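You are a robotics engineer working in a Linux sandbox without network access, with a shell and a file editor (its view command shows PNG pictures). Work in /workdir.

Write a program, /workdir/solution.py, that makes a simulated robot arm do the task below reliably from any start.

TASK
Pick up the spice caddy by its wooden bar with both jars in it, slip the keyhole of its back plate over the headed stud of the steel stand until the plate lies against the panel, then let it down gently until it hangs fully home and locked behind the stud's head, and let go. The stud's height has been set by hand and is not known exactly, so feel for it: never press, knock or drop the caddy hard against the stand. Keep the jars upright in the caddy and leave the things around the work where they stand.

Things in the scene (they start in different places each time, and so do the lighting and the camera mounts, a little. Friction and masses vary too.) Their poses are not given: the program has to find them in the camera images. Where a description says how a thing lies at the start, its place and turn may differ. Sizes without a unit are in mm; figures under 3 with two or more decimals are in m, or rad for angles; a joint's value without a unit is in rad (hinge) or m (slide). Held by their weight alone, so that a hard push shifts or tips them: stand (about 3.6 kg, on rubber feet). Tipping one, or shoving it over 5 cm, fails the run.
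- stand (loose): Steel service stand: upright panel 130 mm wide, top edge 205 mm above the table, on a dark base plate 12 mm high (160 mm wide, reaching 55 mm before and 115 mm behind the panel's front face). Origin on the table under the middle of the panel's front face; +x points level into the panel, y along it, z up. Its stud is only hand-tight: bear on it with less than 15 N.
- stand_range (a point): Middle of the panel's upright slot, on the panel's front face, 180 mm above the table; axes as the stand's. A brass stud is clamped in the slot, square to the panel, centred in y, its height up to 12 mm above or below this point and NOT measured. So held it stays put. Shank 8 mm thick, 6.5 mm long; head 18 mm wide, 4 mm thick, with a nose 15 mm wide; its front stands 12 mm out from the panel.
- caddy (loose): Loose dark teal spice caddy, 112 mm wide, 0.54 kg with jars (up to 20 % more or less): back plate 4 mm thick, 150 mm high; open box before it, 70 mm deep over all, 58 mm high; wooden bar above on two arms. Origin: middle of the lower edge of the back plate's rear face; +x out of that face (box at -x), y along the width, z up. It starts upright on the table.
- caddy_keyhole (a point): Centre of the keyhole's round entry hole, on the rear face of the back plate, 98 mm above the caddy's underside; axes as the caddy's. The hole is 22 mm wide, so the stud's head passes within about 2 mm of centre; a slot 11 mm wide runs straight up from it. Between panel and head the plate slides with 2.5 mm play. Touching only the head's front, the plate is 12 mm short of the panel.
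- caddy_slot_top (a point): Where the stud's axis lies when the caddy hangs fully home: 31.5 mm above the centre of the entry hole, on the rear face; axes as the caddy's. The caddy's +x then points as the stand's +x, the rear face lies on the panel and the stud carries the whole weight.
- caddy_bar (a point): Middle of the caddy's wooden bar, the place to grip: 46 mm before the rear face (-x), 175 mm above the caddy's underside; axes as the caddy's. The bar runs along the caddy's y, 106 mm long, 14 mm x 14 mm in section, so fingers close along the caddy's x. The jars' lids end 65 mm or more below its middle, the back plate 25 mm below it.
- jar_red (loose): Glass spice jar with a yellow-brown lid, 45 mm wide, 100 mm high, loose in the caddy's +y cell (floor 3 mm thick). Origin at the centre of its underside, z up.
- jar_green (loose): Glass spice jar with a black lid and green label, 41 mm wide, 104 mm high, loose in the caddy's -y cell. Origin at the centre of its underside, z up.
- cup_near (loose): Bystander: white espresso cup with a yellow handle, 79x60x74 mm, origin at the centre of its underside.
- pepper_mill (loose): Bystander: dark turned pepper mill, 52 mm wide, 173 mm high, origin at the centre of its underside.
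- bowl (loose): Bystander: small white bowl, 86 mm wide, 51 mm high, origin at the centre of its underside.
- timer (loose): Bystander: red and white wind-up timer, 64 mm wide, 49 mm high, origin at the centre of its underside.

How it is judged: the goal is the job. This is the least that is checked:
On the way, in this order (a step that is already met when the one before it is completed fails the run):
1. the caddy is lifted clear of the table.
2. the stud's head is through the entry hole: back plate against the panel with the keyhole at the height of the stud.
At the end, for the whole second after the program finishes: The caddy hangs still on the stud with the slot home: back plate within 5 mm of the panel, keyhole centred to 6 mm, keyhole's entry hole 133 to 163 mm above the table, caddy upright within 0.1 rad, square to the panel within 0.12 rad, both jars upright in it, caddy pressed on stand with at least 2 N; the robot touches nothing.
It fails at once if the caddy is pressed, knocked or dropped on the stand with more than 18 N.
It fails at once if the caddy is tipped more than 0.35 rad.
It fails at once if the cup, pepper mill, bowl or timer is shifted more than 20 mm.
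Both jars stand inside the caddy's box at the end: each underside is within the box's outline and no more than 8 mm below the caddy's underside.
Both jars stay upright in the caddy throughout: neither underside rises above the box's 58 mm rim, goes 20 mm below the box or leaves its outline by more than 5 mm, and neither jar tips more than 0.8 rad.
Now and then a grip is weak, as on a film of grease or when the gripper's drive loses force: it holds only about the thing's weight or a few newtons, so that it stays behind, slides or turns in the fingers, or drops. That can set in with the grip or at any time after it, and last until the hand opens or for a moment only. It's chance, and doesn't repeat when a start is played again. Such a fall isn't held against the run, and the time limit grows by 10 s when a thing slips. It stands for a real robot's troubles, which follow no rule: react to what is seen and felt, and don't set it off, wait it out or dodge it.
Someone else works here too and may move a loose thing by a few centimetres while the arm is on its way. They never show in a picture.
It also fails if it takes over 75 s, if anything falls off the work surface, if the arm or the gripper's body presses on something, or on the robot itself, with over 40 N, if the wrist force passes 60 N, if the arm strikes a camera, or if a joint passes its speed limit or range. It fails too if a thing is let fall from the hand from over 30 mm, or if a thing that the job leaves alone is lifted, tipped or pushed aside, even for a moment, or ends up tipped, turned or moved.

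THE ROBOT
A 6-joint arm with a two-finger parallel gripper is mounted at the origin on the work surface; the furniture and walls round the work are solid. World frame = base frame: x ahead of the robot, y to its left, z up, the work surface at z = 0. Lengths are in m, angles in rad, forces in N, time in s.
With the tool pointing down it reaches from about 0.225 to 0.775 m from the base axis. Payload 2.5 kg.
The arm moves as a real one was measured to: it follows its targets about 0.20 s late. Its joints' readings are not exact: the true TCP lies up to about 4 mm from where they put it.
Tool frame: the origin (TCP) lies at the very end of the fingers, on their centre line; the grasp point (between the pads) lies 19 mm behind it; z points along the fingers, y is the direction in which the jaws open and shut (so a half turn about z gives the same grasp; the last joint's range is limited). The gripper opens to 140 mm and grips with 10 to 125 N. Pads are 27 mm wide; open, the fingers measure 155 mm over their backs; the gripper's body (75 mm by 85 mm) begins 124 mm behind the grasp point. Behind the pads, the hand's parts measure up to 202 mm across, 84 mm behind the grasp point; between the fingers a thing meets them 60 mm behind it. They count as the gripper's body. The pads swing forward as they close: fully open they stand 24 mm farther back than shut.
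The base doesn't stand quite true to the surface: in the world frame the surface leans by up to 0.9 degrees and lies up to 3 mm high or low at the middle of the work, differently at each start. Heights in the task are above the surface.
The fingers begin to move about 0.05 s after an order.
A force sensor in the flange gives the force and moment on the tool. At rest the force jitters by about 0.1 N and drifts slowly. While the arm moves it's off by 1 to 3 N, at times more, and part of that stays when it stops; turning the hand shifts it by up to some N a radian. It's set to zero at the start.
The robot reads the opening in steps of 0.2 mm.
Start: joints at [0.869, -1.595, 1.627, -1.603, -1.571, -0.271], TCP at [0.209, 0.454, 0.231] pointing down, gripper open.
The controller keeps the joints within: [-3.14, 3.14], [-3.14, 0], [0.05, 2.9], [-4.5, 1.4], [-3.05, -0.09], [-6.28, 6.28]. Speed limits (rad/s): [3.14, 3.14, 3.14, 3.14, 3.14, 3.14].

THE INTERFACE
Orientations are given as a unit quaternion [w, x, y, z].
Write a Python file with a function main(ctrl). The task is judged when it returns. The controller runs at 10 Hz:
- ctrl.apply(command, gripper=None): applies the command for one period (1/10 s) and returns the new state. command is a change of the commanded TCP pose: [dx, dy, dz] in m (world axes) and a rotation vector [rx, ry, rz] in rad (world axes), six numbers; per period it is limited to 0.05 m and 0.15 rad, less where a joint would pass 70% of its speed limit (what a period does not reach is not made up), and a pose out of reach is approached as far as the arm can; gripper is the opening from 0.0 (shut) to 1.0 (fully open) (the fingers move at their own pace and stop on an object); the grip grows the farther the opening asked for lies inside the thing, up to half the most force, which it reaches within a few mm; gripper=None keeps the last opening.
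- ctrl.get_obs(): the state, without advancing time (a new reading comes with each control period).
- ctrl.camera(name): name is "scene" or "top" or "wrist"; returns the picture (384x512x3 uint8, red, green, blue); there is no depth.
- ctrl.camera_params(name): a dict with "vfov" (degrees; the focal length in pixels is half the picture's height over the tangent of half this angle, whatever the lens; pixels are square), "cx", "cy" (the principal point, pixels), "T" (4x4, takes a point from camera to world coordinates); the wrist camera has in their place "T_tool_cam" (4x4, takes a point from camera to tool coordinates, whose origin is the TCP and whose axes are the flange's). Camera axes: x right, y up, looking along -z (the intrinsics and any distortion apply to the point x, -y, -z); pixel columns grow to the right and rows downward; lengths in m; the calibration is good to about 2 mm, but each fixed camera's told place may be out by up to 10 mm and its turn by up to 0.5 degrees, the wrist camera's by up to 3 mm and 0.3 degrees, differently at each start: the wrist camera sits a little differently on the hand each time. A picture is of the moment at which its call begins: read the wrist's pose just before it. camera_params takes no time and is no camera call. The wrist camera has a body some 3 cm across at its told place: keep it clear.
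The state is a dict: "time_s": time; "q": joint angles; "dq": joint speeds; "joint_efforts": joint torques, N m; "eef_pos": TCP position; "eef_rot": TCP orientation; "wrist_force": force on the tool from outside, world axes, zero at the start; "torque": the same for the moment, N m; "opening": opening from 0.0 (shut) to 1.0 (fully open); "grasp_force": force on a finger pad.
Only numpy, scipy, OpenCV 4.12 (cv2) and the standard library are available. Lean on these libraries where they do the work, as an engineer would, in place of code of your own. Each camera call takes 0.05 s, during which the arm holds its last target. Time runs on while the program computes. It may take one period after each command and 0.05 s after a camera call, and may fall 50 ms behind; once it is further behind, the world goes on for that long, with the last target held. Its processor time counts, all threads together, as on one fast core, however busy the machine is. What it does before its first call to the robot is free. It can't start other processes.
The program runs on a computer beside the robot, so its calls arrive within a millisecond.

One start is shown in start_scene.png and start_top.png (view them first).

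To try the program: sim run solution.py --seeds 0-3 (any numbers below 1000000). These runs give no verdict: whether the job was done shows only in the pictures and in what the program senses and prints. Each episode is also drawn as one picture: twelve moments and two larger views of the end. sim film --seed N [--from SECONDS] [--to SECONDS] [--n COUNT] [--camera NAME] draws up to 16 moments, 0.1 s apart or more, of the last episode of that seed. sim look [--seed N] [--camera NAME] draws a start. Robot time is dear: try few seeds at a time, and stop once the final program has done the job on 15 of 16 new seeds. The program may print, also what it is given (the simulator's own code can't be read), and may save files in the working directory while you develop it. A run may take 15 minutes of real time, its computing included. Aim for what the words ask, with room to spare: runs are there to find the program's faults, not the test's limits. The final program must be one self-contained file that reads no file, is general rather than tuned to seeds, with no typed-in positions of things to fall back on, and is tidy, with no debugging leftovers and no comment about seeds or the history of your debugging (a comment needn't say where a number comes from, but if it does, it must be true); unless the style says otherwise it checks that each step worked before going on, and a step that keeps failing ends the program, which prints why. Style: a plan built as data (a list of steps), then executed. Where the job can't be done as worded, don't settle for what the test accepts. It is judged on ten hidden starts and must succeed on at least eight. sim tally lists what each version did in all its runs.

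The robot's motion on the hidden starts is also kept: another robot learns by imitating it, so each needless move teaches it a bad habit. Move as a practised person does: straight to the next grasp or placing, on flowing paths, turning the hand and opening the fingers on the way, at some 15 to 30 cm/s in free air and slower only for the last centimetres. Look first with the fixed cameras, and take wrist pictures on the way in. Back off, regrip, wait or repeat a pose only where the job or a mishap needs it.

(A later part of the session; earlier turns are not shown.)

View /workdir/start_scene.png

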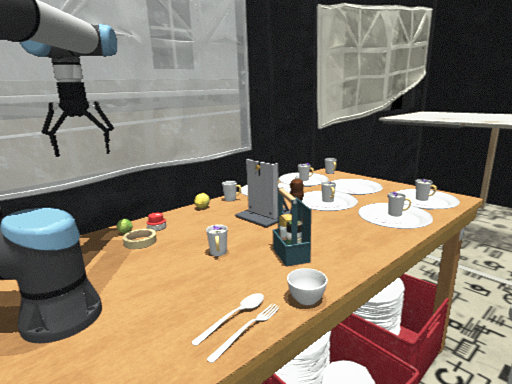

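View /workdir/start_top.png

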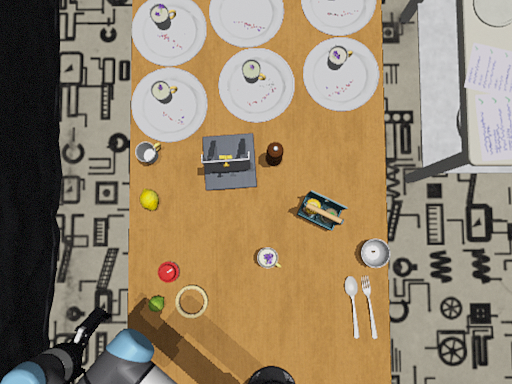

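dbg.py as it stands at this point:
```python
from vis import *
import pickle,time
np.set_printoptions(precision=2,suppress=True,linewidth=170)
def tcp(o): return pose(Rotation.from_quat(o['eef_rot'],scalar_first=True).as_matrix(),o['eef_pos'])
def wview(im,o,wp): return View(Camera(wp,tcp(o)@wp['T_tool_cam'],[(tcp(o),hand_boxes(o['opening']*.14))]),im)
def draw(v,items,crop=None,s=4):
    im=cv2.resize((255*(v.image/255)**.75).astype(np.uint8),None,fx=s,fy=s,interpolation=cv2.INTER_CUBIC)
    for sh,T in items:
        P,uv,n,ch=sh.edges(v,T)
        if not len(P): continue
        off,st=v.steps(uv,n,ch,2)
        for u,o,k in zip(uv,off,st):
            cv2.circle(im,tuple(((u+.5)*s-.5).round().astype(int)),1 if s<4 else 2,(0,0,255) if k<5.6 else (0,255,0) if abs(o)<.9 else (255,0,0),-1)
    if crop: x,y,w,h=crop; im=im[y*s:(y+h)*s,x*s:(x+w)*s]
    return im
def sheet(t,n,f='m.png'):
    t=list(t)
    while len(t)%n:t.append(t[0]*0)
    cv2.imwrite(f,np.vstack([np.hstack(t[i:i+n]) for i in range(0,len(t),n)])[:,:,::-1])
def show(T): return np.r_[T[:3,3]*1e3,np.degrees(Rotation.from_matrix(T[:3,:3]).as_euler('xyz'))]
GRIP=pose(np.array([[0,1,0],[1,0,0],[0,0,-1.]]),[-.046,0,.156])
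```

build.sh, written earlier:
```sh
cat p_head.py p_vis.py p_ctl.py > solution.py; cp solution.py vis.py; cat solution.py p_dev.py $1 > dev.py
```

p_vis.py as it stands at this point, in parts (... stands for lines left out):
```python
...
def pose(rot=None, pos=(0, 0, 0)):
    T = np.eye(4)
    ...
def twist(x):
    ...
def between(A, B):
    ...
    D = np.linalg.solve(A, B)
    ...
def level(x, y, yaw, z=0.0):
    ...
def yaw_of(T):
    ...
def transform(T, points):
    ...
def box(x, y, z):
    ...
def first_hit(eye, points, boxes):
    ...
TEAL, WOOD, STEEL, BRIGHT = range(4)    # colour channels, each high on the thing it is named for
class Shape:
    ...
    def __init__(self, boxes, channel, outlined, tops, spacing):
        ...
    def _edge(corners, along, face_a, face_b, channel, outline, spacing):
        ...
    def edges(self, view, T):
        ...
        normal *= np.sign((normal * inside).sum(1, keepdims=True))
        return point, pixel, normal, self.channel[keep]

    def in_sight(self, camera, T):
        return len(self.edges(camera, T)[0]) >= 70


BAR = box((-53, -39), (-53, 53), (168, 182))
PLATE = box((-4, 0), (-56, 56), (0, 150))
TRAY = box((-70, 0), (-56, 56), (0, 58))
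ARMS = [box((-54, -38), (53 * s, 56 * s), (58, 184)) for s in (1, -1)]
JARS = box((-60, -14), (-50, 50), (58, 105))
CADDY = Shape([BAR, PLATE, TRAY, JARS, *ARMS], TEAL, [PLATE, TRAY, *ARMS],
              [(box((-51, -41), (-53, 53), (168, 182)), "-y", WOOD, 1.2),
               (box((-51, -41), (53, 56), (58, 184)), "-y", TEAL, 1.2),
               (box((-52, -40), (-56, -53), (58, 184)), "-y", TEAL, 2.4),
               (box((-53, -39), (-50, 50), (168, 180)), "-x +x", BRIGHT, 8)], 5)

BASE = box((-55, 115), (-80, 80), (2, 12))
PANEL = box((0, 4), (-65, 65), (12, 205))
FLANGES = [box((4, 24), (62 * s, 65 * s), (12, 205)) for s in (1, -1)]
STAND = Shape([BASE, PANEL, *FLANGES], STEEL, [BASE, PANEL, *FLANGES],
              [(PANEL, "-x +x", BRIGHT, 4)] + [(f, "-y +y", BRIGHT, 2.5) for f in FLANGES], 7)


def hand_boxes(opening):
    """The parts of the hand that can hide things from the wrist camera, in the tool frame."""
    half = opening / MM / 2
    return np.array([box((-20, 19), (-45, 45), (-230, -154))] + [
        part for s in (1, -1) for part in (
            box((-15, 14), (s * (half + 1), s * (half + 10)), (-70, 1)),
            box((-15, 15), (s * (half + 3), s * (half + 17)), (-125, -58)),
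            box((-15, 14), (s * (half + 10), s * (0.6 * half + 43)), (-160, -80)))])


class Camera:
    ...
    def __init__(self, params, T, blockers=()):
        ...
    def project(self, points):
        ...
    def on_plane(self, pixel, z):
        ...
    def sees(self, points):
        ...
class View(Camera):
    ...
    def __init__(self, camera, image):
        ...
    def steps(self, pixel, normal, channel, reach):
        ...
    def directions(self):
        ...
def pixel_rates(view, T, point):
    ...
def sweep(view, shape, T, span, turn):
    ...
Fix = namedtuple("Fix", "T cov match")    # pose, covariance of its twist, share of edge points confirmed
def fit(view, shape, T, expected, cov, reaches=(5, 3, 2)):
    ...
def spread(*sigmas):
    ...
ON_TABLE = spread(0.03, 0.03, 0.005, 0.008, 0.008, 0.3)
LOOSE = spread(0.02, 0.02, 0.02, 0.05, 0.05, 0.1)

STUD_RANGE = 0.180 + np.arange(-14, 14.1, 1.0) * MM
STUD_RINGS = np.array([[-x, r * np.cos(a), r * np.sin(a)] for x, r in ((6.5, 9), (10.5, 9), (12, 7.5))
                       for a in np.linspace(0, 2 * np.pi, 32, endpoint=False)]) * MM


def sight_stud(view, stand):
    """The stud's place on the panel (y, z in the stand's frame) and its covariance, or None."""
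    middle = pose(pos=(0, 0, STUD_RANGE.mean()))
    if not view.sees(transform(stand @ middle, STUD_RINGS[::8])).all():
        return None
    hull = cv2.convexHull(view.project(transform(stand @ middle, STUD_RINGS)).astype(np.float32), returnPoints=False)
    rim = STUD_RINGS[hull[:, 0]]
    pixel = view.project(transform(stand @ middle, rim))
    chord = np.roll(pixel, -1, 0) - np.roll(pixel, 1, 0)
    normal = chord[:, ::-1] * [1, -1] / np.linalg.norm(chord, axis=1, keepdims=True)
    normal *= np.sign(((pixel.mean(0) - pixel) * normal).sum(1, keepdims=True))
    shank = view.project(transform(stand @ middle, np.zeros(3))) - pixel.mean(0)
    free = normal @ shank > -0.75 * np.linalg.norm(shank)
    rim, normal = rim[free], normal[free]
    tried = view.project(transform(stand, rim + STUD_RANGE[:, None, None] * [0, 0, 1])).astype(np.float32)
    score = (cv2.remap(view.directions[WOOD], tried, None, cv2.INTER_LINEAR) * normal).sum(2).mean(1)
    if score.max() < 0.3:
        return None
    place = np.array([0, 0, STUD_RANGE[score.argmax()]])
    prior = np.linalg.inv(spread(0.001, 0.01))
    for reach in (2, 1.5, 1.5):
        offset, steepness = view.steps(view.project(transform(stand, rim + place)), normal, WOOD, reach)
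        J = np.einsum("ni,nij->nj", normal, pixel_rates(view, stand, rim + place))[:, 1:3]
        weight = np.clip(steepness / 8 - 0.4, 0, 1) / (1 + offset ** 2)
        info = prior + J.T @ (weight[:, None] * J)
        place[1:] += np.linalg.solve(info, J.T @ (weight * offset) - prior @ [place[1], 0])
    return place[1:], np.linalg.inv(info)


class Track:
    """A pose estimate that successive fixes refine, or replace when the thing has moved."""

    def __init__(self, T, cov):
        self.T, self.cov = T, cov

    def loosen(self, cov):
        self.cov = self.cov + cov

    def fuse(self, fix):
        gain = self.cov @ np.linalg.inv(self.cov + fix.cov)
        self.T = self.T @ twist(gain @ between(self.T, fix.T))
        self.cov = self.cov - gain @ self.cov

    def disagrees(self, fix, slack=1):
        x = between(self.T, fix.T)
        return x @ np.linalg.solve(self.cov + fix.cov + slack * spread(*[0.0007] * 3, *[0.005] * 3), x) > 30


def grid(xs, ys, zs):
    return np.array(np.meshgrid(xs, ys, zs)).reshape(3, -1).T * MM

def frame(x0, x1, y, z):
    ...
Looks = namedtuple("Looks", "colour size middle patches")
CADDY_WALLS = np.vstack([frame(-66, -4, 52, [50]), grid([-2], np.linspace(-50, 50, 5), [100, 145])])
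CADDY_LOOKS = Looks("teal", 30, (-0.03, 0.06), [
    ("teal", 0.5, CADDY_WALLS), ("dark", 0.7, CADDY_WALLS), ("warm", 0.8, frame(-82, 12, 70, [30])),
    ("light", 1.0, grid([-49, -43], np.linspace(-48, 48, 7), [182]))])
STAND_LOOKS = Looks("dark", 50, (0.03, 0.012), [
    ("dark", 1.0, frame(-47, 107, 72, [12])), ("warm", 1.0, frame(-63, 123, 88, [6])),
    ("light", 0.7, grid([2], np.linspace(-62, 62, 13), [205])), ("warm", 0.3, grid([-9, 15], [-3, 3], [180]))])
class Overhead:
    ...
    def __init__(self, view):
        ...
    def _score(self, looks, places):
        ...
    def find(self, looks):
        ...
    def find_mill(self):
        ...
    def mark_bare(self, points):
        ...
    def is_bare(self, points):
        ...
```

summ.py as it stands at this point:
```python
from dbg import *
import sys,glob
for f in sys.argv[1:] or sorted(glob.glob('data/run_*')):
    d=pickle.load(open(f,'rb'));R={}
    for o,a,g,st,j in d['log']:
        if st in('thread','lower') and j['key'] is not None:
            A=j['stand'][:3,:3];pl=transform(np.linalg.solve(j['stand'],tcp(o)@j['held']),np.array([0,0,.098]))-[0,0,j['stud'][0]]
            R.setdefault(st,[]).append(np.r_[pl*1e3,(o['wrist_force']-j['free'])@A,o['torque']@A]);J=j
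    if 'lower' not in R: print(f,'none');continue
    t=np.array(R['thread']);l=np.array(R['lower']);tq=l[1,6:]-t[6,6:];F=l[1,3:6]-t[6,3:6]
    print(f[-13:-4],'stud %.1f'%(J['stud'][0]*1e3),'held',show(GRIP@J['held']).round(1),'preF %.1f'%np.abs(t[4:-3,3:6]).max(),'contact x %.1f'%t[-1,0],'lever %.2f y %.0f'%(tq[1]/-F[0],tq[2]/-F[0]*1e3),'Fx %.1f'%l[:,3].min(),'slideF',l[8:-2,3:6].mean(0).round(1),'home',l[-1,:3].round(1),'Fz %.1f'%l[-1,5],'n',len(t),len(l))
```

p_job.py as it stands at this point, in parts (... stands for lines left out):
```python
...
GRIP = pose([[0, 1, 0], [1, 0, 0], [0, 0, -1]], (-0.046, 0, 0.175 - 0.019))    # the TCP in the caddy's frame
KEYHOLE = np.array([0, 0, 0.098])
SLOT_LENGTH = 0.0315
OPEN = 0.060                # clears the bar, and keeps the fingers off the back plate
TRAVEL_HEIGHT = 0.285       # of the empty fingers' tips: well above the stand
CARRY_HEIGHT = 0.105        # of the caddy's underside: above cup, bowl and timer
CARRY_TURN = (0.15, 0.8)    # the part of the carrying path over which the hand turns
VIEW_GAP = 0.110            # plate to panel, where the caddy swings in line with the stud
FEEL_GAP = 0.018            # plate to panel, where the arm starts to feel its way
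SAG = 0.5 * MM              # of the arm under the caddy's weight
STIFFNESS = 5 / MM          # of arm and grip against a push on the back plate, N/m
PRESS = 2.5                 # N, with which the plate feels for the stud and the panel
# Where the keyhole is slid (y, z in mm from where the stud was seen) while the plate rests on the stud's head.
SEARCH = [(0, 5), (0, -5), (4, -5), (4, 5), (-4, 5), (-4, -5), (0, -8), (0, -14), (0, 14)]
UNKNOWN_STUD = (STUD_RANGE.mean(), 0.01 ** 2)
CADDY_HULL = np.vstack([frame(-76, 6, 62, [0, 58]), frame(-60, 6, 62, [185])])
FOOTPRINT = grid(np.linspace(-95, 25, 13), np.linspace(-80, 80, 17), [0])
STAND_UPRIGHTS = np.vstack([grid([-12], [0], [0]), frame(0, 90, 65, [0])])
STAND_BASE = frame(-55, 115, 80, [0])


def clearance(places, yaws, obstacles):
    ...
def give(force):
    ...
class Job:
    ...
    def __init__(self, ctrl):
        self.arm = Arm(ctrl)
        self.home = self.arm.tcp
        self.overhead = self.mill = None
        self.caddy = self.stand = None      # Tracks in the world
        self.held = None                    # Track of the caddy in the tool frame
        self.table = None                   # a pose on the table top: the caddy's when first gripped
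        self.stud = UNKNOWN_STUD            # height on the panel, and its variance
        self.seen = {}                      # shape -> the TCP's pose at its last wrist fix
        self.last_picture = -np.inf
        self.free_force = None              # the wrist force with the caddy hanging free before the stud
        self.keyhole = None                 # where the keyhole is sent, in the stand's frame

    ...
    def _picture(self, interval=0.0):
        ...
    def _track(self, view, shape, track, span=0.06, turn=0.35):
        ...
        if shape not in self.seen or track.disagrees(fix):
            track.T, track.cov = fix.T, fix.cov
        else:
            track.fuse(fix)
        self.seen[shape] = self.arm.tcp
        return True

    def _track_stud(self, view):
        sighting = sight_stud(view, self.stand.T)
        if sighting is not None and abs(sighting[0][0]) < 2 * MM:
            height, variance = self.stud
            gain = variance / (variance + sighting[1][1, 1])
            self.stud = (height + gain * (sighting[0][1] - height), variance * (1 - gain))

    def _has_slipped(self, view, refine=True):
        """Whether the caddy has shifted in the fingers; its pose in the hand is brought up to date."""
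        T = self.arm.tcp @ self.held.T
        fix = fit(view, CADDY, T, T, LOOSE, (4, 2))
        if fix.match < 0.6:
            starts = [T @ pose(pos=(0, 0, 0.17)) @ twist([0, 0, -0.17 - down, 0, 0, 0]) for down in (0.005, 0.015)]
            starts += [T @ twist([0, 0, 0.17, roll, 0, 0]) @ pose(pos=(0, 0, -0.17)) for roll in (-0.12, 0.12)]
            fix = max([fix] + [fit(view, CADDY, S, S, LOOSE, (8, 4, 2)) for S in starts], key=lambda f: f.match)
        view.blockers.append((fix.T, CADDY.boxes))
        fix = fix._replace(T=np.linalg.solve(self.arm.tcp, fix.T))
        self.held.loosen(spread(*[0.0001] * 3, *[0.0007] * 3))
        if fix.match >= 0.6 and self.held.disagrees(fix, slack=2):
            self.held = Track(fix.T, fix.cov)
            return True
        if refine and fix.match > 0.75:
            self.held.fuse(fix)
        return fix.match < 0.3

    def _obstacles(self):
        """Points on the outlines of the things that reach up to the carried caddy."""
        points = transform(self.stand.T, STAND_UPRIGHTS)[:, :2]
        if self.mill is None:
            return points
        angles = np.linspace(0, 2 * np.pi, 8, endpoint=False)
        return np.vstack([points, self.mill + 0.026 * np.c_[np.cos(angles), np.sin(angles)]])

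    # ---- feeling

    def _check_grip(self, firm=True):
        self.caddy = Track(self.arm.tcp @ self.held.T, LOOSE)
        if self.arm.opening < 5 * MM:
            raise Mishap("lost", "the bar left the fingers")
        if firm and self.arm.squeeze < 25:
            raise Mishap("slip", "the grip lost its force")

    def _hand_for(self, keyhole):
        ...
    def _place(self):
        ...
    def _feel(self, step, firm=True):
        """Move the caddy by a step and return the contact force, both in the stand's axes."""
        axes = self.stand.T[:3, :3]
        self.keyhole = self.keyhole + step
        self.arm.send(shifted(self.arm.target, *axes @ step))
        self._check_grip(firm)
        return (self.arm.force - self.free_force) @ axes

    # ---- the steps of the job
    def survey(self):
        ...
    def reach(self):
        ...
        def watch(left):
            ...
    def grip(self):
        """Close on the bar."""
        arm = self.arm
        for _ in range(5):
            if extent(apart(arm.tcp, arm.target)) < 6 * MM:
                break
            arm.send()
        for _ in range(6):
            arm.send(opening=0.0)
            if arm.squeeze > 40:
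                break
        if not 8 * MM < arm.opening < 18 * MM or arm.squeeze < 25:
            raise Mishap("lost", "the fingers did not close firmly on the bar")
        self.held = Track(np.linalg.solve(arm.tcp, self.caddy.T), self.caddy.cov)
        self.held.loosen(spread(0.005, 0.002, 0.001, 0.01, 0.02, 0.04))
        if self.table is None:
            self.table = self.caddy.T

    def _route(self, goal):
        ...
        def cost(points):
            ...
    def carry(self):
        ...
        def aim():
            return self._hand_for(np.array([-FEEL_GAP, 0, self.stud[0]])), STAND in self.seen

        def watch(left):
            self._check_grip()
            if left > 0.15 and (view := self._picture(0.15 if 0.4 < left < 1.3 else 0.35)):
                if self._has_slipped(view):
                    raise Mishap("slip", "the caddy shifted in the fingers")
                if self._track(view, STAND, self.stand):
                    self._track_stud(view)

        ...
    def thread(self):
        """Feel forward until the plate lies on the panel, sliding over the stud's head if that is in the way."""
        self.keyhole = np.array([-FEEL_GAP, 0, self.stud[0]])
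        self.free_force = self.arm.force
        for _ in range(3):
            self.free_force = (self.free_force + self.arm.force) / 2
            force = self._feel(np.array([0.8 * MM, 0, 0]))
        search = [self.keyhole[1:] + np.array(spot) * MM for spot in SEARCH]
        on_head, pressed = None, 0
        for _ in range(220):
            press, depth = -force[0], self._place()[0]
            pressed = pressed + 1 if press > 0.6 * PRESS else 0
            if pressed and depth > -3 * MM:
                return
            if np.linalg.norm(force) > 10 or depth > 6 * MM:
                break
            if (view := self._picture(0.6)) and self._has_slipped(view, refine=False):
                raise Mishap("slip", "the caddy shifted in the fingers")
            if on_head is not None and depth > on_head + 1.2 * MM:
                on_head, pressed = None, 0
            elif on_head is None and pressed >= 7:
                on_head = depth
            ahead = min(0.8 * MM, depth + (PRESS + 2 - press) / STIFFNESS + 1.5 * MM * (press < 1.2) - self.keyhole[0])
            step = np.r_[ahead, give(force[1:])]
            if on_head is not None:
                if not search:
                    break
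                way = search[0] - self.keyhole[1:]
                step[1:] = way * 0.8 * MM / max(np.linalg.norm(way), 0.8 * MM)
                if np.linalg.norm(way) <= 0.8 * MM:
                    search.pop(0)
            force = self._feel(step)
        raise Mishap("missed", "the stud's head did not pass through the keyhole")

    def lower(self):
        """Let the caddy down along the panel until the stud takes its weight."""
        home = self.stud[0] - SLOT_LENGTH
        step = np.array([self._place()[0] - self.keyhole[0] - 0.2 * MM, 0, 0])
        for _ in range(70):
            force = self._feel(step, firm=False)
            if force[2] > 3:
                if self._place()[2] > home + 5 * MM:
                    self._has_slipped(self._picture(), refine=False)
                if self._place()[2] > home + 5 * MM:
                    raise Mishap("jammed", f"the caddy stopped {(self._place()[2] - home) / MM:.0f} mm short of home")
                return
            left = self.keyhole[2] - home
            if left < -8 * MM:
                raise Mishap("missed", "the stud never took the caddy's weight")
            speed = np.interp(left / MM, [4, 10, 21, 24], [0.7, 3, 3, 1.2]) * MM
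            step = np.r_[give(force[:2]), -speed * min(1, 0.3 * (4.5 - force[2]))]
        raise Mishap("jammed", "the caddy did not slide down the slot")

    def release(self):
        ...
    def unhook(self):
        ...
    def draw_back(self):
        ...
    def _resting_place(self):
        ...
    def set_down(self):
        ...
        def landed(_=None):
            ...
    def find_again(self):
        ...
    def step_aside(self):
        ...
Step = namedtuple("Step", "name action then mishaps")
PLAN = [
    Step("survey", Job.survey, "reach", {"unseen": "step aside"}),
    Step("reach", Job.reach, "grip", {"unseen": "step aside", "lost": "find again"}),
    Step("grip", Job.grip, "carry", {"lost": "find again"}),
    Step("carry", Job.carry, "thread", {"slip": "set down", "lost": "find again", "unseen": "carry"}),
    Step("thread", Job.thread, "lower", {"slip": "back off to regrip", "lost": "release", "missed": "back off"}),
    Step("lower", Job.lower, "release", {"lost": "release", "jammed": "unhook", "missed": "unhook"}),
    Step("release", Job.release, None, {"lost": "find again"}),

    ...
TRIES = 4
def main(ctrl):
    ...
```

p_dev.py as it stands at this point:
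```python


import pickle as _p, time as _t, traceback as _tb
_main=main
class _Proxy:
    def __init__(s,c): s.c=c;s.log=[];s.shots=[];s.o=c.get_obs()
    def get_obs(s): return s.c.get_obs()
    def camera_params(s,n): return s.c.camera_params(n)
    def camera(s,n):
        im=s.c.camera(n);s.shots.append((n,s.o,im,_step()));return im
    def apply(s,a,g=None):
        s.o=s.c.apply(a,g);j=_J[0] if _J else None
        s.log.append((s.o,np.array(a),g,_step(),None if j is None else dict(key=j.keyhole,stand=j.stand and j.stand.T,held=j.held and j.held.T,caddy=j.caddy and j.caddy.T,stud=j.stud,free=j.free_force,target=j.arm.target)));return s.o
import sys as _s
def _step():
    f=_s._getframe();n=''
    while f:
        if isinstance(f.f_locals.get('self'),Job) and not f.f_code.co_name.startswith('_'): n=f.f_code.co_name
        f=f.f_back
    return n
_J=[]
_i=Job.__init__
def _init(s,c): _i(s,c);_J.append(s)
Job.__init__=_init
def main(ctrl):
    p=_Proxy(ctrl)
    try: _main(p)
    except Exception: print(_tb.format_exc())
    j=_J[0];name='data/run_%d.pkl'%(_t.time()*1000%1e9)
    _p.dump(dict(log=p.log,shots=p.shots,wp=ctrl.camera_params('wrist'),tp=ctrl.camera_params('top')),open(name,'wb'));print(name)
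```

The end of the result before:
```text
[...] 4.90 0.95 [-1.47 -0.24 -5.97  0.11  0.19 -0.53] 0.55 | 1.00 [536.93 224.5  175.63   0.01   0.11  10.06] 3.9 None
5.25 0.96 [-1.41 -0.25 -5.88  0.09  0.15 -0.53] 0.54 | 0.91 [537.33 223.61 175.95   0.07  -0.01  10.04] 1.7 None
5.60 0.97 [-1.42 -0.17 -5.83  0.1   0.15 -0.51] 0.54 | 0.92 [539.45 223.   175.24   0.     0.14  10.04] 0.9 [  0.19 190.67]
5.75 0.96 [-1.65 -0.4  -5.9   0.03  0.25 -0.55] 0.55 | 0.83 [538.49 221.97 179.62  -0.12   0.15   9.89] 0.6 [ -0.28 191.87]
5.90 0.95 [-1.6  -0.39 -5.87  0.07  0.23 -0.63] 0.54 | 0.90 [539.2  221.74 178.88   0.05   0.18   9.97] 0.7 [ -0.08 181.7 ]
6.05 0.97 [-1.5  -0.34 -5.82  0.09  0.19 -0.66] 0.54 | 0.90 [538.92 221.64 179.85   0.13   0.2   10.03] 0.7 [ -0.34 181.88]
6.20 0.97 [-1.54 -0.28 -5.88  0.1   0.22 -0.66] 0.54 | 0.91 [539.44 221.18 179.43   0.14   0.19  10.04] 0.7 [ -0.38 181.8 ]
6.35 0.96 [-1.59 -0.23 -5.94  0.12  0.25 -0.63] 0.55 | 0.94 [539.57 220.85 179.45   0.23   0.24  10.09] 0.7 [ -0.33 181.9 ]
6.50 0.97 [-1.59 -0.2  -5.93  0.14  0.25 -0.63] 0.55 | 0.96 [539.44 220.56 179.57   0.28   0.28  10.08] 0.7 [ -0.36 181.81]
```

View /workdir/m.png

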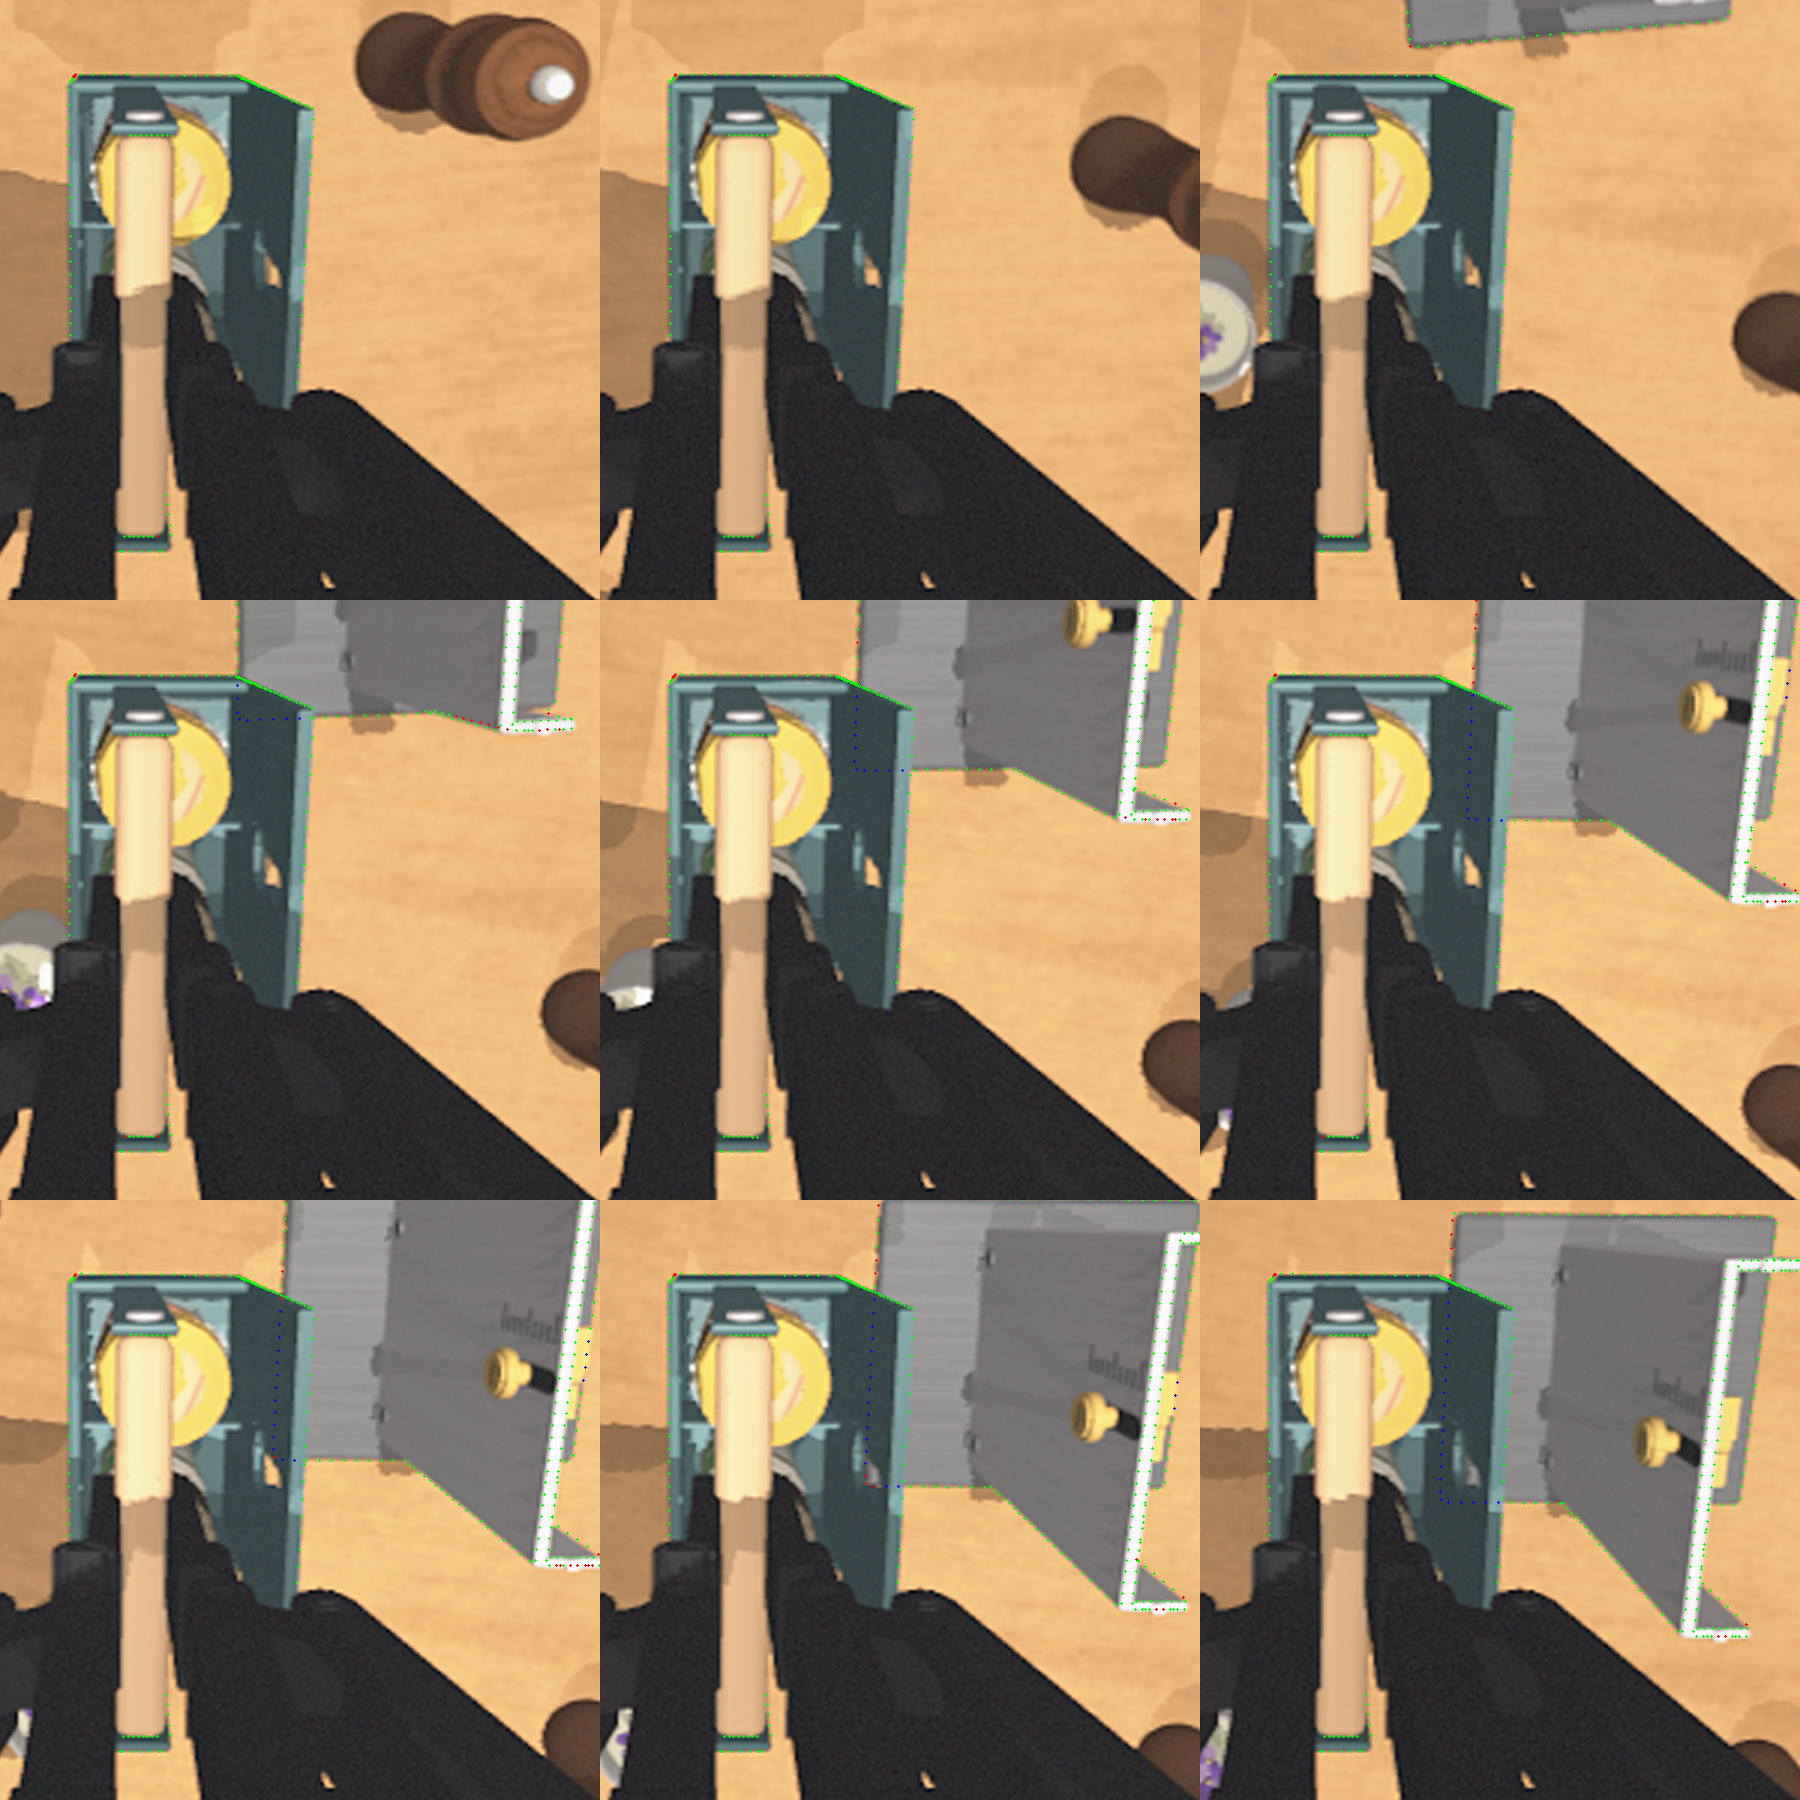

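```bash
cd /workdir; python3 - <<'E'
s=open('p_vis.py').read()
a=s.index("BAR = box(");b=s.index("def hand_boxes")
s=s[:a]+'''BAR = box((-53, -39), (-53, 53), (168, 182))
PLATE = box((-4, 0), (-56, 56), (0, 150))
TRAY = box((-70, 0), (-56, 56), (0, 58))
RIM = box((-71.2, -4), (-57.5, 57.5), (56, 58))
ARMS = [box((-54, -38), (53 * s, 56 * s), (58, 182.5)) for s in (1, -1)]
JARS = box((-60, -14), (-50, 50), (58, 105))
CADDY = Shape([BAR, PLATE, TRAY, RIM, JARS, *ARMS], TEAL, [PLATE, TRAY, RIM, *ARMS],
              [(box((-51, -41), (-52.2, 53), (168, 182)), "-y", WOOD, 1.2),
               (box((-51, -41), (53, 56), (58, 182.5)), "-y", TEAL, 1.2),
               (box((-52, -40), (-56, -53), (58, 182.5)), "-y", TEAL, 2.4)], 5)

BASE = box((-54.3, 114.7), (-79.6, 79.6), (3, 12))
PANEL = box((0, 4), (-65, 65), (12, 205))
FLANGES = [box((4, 23), (61.3 * s, 65 * s), (12, 205)) for s in (1, -1)]
STAND = Shape([BASE, PANEL, *FLANGES], STEEL, [BASE, PANEL, *FLANGES],
              [(box((-0.3, 4.3), (-65, 65), (12, 205)), "-x +x", BRIGHT, 4)]
              + [(box((5, 23), (61.1 * s, 65.3 * s), (12, 205)), "-y +y", BRIGHT, 2.5) for s in (1, -1)], 7)


'''+s[b:]
open('p_vis.py','w').write(s)
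E
sh build.sh; cat > t7.py <<'E'
from dbg import *
import sys,glob
t=[]
for f in sorted(glob.glob('data/run_*')):
  d=pickle.load(open(f,'rb'));last={st:j for o,a,g,st,j in d['log']};j=last['carry'];out=[];Z=[];hs=[]
  for n,o,im,st in d['shots']:
    if n!='wrist' or st!='carry':continue
    v=wview(im,o,d['wp']);H=tcp(o)@j['held'];fh=fit(v,CADDY,H,H,LOOSE,(4,2));hs.append(show(GRIP@np.linalg.solve(tcp(o),fh.T)));v.blockers.append((H,CADDY.boxes))
    if not STAND.in_sight(v,j['stand']):continue
    fs=fit(v,STAND,j['stand'],j['stand'],LOOSE);sd=sight_stud(v,fs.T)
    if sd is None or fs.match<.65: continue
    out.append('%.1f/%.1f/%.1f'%(sd[0][0]*1e3,sd[0][1]*1e3,transform(fs.T,np.r_[0,sd[0]])[2]*1e3))
    if '9667' in f and len(t)<4 or abs(sd[0][1]-j['stud'][0])>.004:
        c=v.project(transform(fs.T,np.r_[-.008,sd[0]])).astype(int);im=draw(v,[],None,10)
        for u in v.project(transform(fs.T,STUD_RINGS+np.r_[0,sd[0]])): cv2.circle(im,tuple(((u+.5)*10).astype(int)),1,(255,0,0),-1)
        if min(c)>25:t.append(im[c[1]*10-250:c[1]*10+250,c[0]*10-250:c[0]*10+250])
  print(f[-13:-4],np.median(hs[-5:],0),' '.join(out))
if t:sheet(t[:8],4)
E
python3 t7.py
```

View /workdir/m.png

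```text
215917245 [-1.39 -0.59  0.54 -0.06 -0.26  0.08] -0.4/177.5/178.3 -0.5/177.3/177.6 -0.3/177.3/177.3 -0.2/177.4/178.2
215920458 [ 0.29 -0.53  0.95 -0.09  0.03 -0.15] 0.8/180.6/183.1 0.6/180.7/183.8 0.1/180.9/185.2 -0.1/181.0/184.7 -0.5/180.9/185.3 -0.3/180.7/185.1 -0.3/180.8/184.9 -0.5/180.9/184.9
216323908 [ 0.43 -0.24  0.59  0.13 -0.09 -0.23] 0.9/184.2/183.2 0.1/184.3/185.9 -0.1/184.4/185.9 -0.4/184.4/185.6 -0.4/184.5/185.5 -0.5/184.5/185.2 -0.3/184.3/185.0
216401206 [-0.22 -0.75  0.68 -0.08 -0.04 -0.16] -0.4/183.5/181.9 -0.3/183.3/181.3 -0.4/182.9/180.8
216402994 [ 1.04 -0.71  1.9  -0.07 -0.29 -0.25] -1.6/179.5/168.9 -0.6/179.6/173.0 -0.7/179.5/172.8 -0.3/179.6/173.6
216407415 [ 0.47 -0.12  0.92  0.1  -0.05 -0.24] -0.6/178.2/182.0 1.0/172.1/175.0 1.0/172.3/175.1 0.1/172.6/179.6 0.0/172.4/178.5 -0.1/172.5/179.0 -0.4/172.3/178.4 -0.5/172.7/177.7
216408766 [-0.35 -0.44 -0.1   0.03 -0.01 -0.31] 1.3/189.5/187.5 0.2/189.9/190.5 -0.1/189.8/189.2 -0.5/190.0/189.4 -0.5/189.9/188.9 -0.4/190.1/189.3 -0.5/189.9/189.6
216452966 [-0.63  0.09  0.81  0.09 -0.15  0.04] -1.3/186.8/184.5 -0.4/187.0/188.4 -0.3/186.8/187.2 -0.3/186.8/187.4
216489667 [-0.14 -0.4  -4.43  0.05 -0.37 -0.35] 0.1/191.0/188.7 -0.2/192.0/193.0 -0.2/182.0/182.1 -0.3/182.1/182.9 -0.4/182.1/182.8 -0.3/182.1/182.3 -0.3/182.0/182.1
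```

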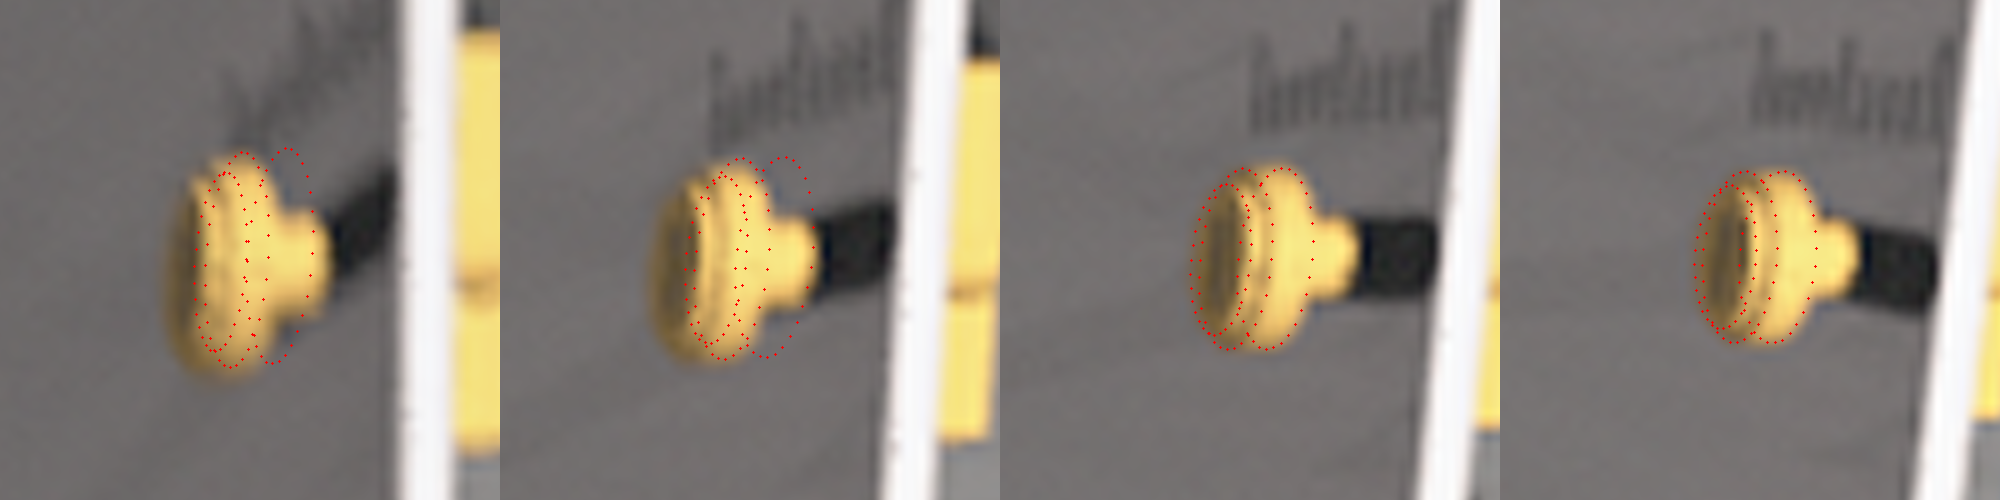

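```bash
cd /workdir; python3 - <<'E'
s=open('p_vis.py').read()
a=s.index("def sight_stud");b=s.index("class Track")
s=s[:a]+'''def sight_stud(view, stand):
    """The height of the stud on the panel and its variance, or None if it does not show."""
    middle = stand @ pose(pos=(0, 0, STUD_RANGE.mean()))
    if not view.sees(transform(middle, STUD_RINGS[::8])).all():
        return None
    rings = view.project(transform(middle, STUD_RINGS))
    hull = cv2.convexHull(rings.astype(np.float32), returnPoints=False)[:, 0]
    pixel = rings[hull]
    chord = np.roll(pixel, -1, 0) - np.roll(pixel, 1, 0)
    normal = chord[:, ::-1] * [1, -1] / np.linalg.norm(chord, axis=1, keepdims=True)
    normal *= np.sign(((pixel.mean(0) - pixel) * normal).sum(1, keepdims=True))
    shank = view.project(middle[:3, 3]) - pixel.mean(0)
    free = normal @ shank > -0.75 * np.linalg.norm(shank)
    rim, normal = STUD_RINGS[hull][free], normal[free]

    tried = view.project(transform(stand, rim + STUD_RANGE[:, None, None] * [0, 0, 1]))
    inner, outer = (cv2.remap(view.channels, (tried + k * normal).astype(np.float32), None, cv2.INTER_LINEAR)[..., WOOD]
                    for k in (1.2, -1.5))
    steel = np.percentile(outer, 30)
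    score = (np.clip((inner - steel) / 25, 0, 1) - np.clip((outer - steel) / 25, 0, 1)).mean(1)
    if score.max() < 0.4:
        return None
    place = np.array([0, 0, STUD_RANGE[score.argmax()]])
    prior = np.linalg.inv(spread(0.001, 0.01))
    for _ in range(2):
        offset, steepness = view.steps(view.project(transform(stand, rim + place)), normal, WOOD, 1.5)
        J = np.einsum("ni,nij->nj", normal, pixel_rates(view, stand, rim + place))[:, 1:3]
        weight = np.clip(steepness / 8 - 0.4, 0, 1) / (1 + offset ** 2)
        info = prior + J.T @ (weight[:, None] * J)
        place[1:] += np.linalg.solve(info, J.T @ (weight * offset) - prior @ [place[1], 0])
    return (place[2], np.linalg.inv(info)[1, 1]) if abs(place[1]) < 2 * MM else None


'''+s[b:]
s=s.replace('''    def disagrees(self, fix, slack=1):
        x = between(self.T, fix.T)
        return x @ np.linalg.solve(self.cov + fix.cov + slack * spread(''','''    def disagrees(self, fix):
        x = between(self.T, fix.T)
        return x @ np.linalg.solve(self.cov + fix.cov + spread(''')
open('p_vis.py','w').write(s)

s=open('p_job.py').read()
s=s.replace("UNKNOWN_STUD = (STUD_RANGE.mean(), 0.01 ** 2)\n","")
s=s.replace("        self.stud = UNKNOWN_STUD            # height on the panel, and its variance\n","        self.stud = STUD_RANGE.mean()       # height on the panel\n        self.sightings = []                 # of that height, each with its variance\n        self.sliding = False                # whether the caddy had shifted in the last picture\n")
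a=s.index("    def _track_stud");b=s.index("    def _obstacles")
s=s[:a]+'''    def _track_stud(self, view):
        if sighting := sight_stud(view, self.stand.T):
            self.sightings.append(sighting)
            heights, variances = np.transpose(self.sightings)
            self.stud = np.percentile(heights, 50, weights=1 / variances, method="inverted_cdf")

    def _track_held(self, view, refine=True):
        """Bring the caddy's pose in the hand up to date; returns whether it has shifted there."""
        T = self.arm.tcp @ self.held.T
        fix = fit(view, CADDY, T, T, LOOSE, (4, 2))
        if fix.match < 0.55:
            bar = pose(pos=(0, 0, 0.175))
            slips = [(0, 0, -0.012, 0, 0, 0), (0, 0, 0, 0.12, 0, 0), (0, 0, 0, -0.12, 0, 0)]
            starts = [T @ bar @ twist(slip) @ np.linalg.inv(bar) for slip in slips]
            fix = max([fix] + [fit(view, CADDY, S, S, LOOSE, (8, 4, 2)) for S in starts], key=lambda f: f.match)
        view.blockers.append((fix.T, CADDY.boxes))
        if fix.match < 0.3:
            raise Mishap("slip", "the caddy is not where the fingers took it")
        fix = fix._replace(T=np.linalg.solve(self.arm.tcp, fix.T))
        self.held.loosen(spread(*[0.0002] * 3, *[0.0007] * 3))
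        move = np.linalg.norm(transform(fix.T, KEYHOLE) - transform(self.held.T, KEYHOLE))
        doubt = np.sqrt(np.trace((self.held.cov + fix.cov)[:3, :3]))
        if fix.match > 0.5 and move > 1.2 * MM + 1.5 * doubt:
            self.held = Track(fix.T, fix.cov)
            return True
        if refine and fix.match > 0.75:
            self.held.fuse(fix)
        return False

    def _watch_hold(self, view, refine=True):
        """A single small slip is allowed for; one that goes on, or leaves a poor hold, calls for a new grip."""
        before, self.sliding = self.sliding, self._track_held(view, refine)
        off = between(GRIP, np.linalg.inv(self.held.T))
        if self.sliding and (before or abs(off[2]) > 10 * MM or np.abs(off[3:]).max() > 0.1):
            raise Mishap("slip", "the caddy is slipping in the fingers")

'''+s[b:]
s=s.replace("self.stud[0]","self.stud")
s=s.replace("        self.stud = (self.stud, UNKNOWN_STUD[1])\n","")
s=s.replace('''        self.held.loosen(spread(0.005, 0.002, 0.001, 0.01, 0.02, 0.04))
''','''        self.held.loosen(spread(0.005, 0.002, 0.001, 0.01, 0.02, 0.04))
        self.sliding = False
''')
s=s.replace('''            if left > 0.15 and (view := self._picture(0.15 if 0.4 < left < 1.3 else 0.35)):
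                if self._has_slipped(view):
                    raise Mishap("slip", "the caddy shifted in the fingers")
''','''            if left > 0.15 and (view := self._picture(0.15 if self.sliding or 0.4 < left < 1.3 else 0.35)):
                self._watch_hold(view)
''')
s=s.replace('''            if (view := self._picture(0.6)) and self._has_slipped(view, refine=False):
                raise Mishap("slip", "the caddy shifted in the fingers")
''','''            if view := self._picture(0.15 if self.sliding else 0.5):
                self._watch_hold(view, refine=False)
''')
s=s.replace("self._has_slipped(self._picture(), refine=False)","self._track_held(self._picture(), refine=False)")
s=s.replace('''        axes = self.stand.T[:3, :3]
        self.keyhole = self.keyhole + step
        self.arm.send(shifted(self.arm.target, *axes @ step))
        self._check_grip(firm)
        return (self.arm.force - self.free_force) @ axes
''','''        self.keyhole = self.keyhole + step
        change = apart(self.arm.target, self._hand_for(self.keyhole))
        self.arm.send(moved(self.arm.target, change * min(1, 3.5 * MM / (extent(change) + 1e-9))))
        self._check_grip(firm)
        return (self.arm.force - self.free_force) @ self.stand.T[:3, :3]
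''')
open('p_job.py','w').write(s)
E
sed -i "s/stud=j.stud,/stud=(j.stud,0),/" p_dev.py
cat > x_probe.py <<'E'
_lower=Job.lower
def lower(self):
    self._feel(np.array([self._place()[0]-self.keyhole[0]-.8*MM,0,0]));self._feel(np.zeros(3));self._feel(np.zeros(3))
    c=self.keyhole.copy();out=[]
    for d in ([0,1,0],[0,-1,0],[0,0,1]):
        d=np.array(d,float)
        f0=self._feel(d*2*MM);f0=self._feel(d*2*MM);f0=self._feel(d*0);f0=self._feel(d*0)
        for i in range(25):
            f=self._feel(d*.4*MM)-f0
            if -f@d>1.5:break
        out.append(((self._place()-[0,0,self.stud])@d*1e3+(f@d)/6).round(2))
        for i in range(3): self._feel((c-self.keyhole)/(3-i))
    print('probe +y -y +z',out,'ybias',(out[0]-out[1])/2,'radius',(out[0]+out[1])/2,'zbias',out[2]-(out[0]+out[1])/2)
    _lower(self)
PLAN[5]=PLAN[5]._replace(action=lower)
E
sh build.sh x_probe.py; sed -i 's/out.append(.*/out.append("%.1f(%.1f)"%(sd[0]*1e3,sd[1]**.5*1e3));continue/' t7.py; python3 t7.py; mv data/run_* old/; sim run dev.py --seeds 9-12 | grep -v drawn
```

```text
215917245 [-1.39 -0.59  0.54 -0.06 -0.26  0.08] 177.5(0.7) 177.3(0.7) 177.3(0.7) 177.4(0.8)
215920458 [ 0.29 -0.53  0.95 -0.09  0.03 -0.15] 180.5(0.8) 180.8(0.7) 180.8(0.6) 181.0(0.6) 180.9(0.6) 180.7(0.6) 180.8(0.7) 180.9(0.8)
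216323908 [ 0.43 -0.24  0.59  0.13 -0.09 -0.23] 183.8(0.9) 184.3(0.7) 184.4(0.7) 184.3(0.7) 184.5(0.6) 184.5(0.7) 184.3(0.7)
216401206 [-0.22 -0.75  0.68 -0.08 -0.04 -0.16] 183.4(0.7) 183.2(0.8) 183.0(0.8)
216402994 [ 1.04 -0.71  1.9  -0.07 -0.29 -0.25] 179.5(0.7) 179.6(0.7) 179.5(0.7) 179.5(0.8)
216407415 [ 0.47 -0.12  0.92  0.1  -0.05 -0.24] 178.1(2.1) 172.1(0.7) 172.3(0.6) 172.6(0.6) 172.4(0.6) 172.5(0.6) 172.3(0.6) 172.8(0.7)
216408766 [-0.35 -0.44 -0.1   0.03 -0.01 -0.31] 189.5(0.7) 189.9(0.7) 189.8(0.7) 190.0(0.6) 189.9(0.6) 190.1(0.7) 189.9(0.7)
216452966 [-0.63  0.09  0.81  0.09 -0.15  0.04] 186.8(0.6) 187.0(0.6) 186.8(0.6) 186.8(0.7)
216489667 [-0.14 -0.4  -4.43  0.05 -0.37 -0.35] 181.6(1.0) 182.1(0.8) 181.9(0.7) 182.0(0.7) 182.1(0.7) 182.1(0.7) 181.9(0.8)
seed 9: ran (20.15 s)
  peaks (forces smoothed over 0.04 s; joint_speed as a share of its limit): {'wrist_N': 8.59, 'joint_speed': 0.52}
  printed:
    probe +y -y +z [np.float64(7.51), np.float64(6.98), np.float64(8.61)] ybias 0.2649999999999997 radius 7.245 zbias 1.3649999999999993
    18.8 s: the caddy hangs home on the stud.
    data/run_216867562.pkl
seed 10: ran (19.8 s)
  peaks (forces smoothed over 0.04 s; joint_speed as a share of its limit): {'wrist_N': 7.08, 'joint_speed': 0.5}
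  printed:
    probe +y -y +z [np.float64(3.92), np.float64(5.47), np.float64(12.72)] ybias -0.7749999999999999 radius 4.695 zbias 8.025
    18.4 s: the caddy hangs home on the stud.
    data/run_216838441.pkl
seed 11: ran (23.2 s)
  peaks (forces smoothed over 0.04 s; joint_speed as a share of its limit): {'wrist_N': 7.87, 'joint_speed': 0.34}
  printed:
    4.0 s, carry: the caddy is slipping in the fingers
    probe +y -y +z [np.float64(5.99), np.float64(8.42), np.float64(9.14)] ybias -1.2149999999999999 radius 7.205 zbias 1.9350000000000005
    21.9 s: the caddy hangs home on the stud.
    data/run_216869477.pkl
seed 12: ran (19.95 s)
  peaks (forces smoothed over 0.04 s; joint_speed as a share of its limit): {'wrist_N': 7.82, 'joint_speed': 0.3}
  printed:
    probe +y -y +z [np.float64(7.55), np.float64(6.84), np.float64(9.88)] ybias 0.355 radius 7.195 zbias 2.6850000000000005
    18.6 s: the caddy hangs home on the stud.
    data/run_216831957.pkl
4 run
```

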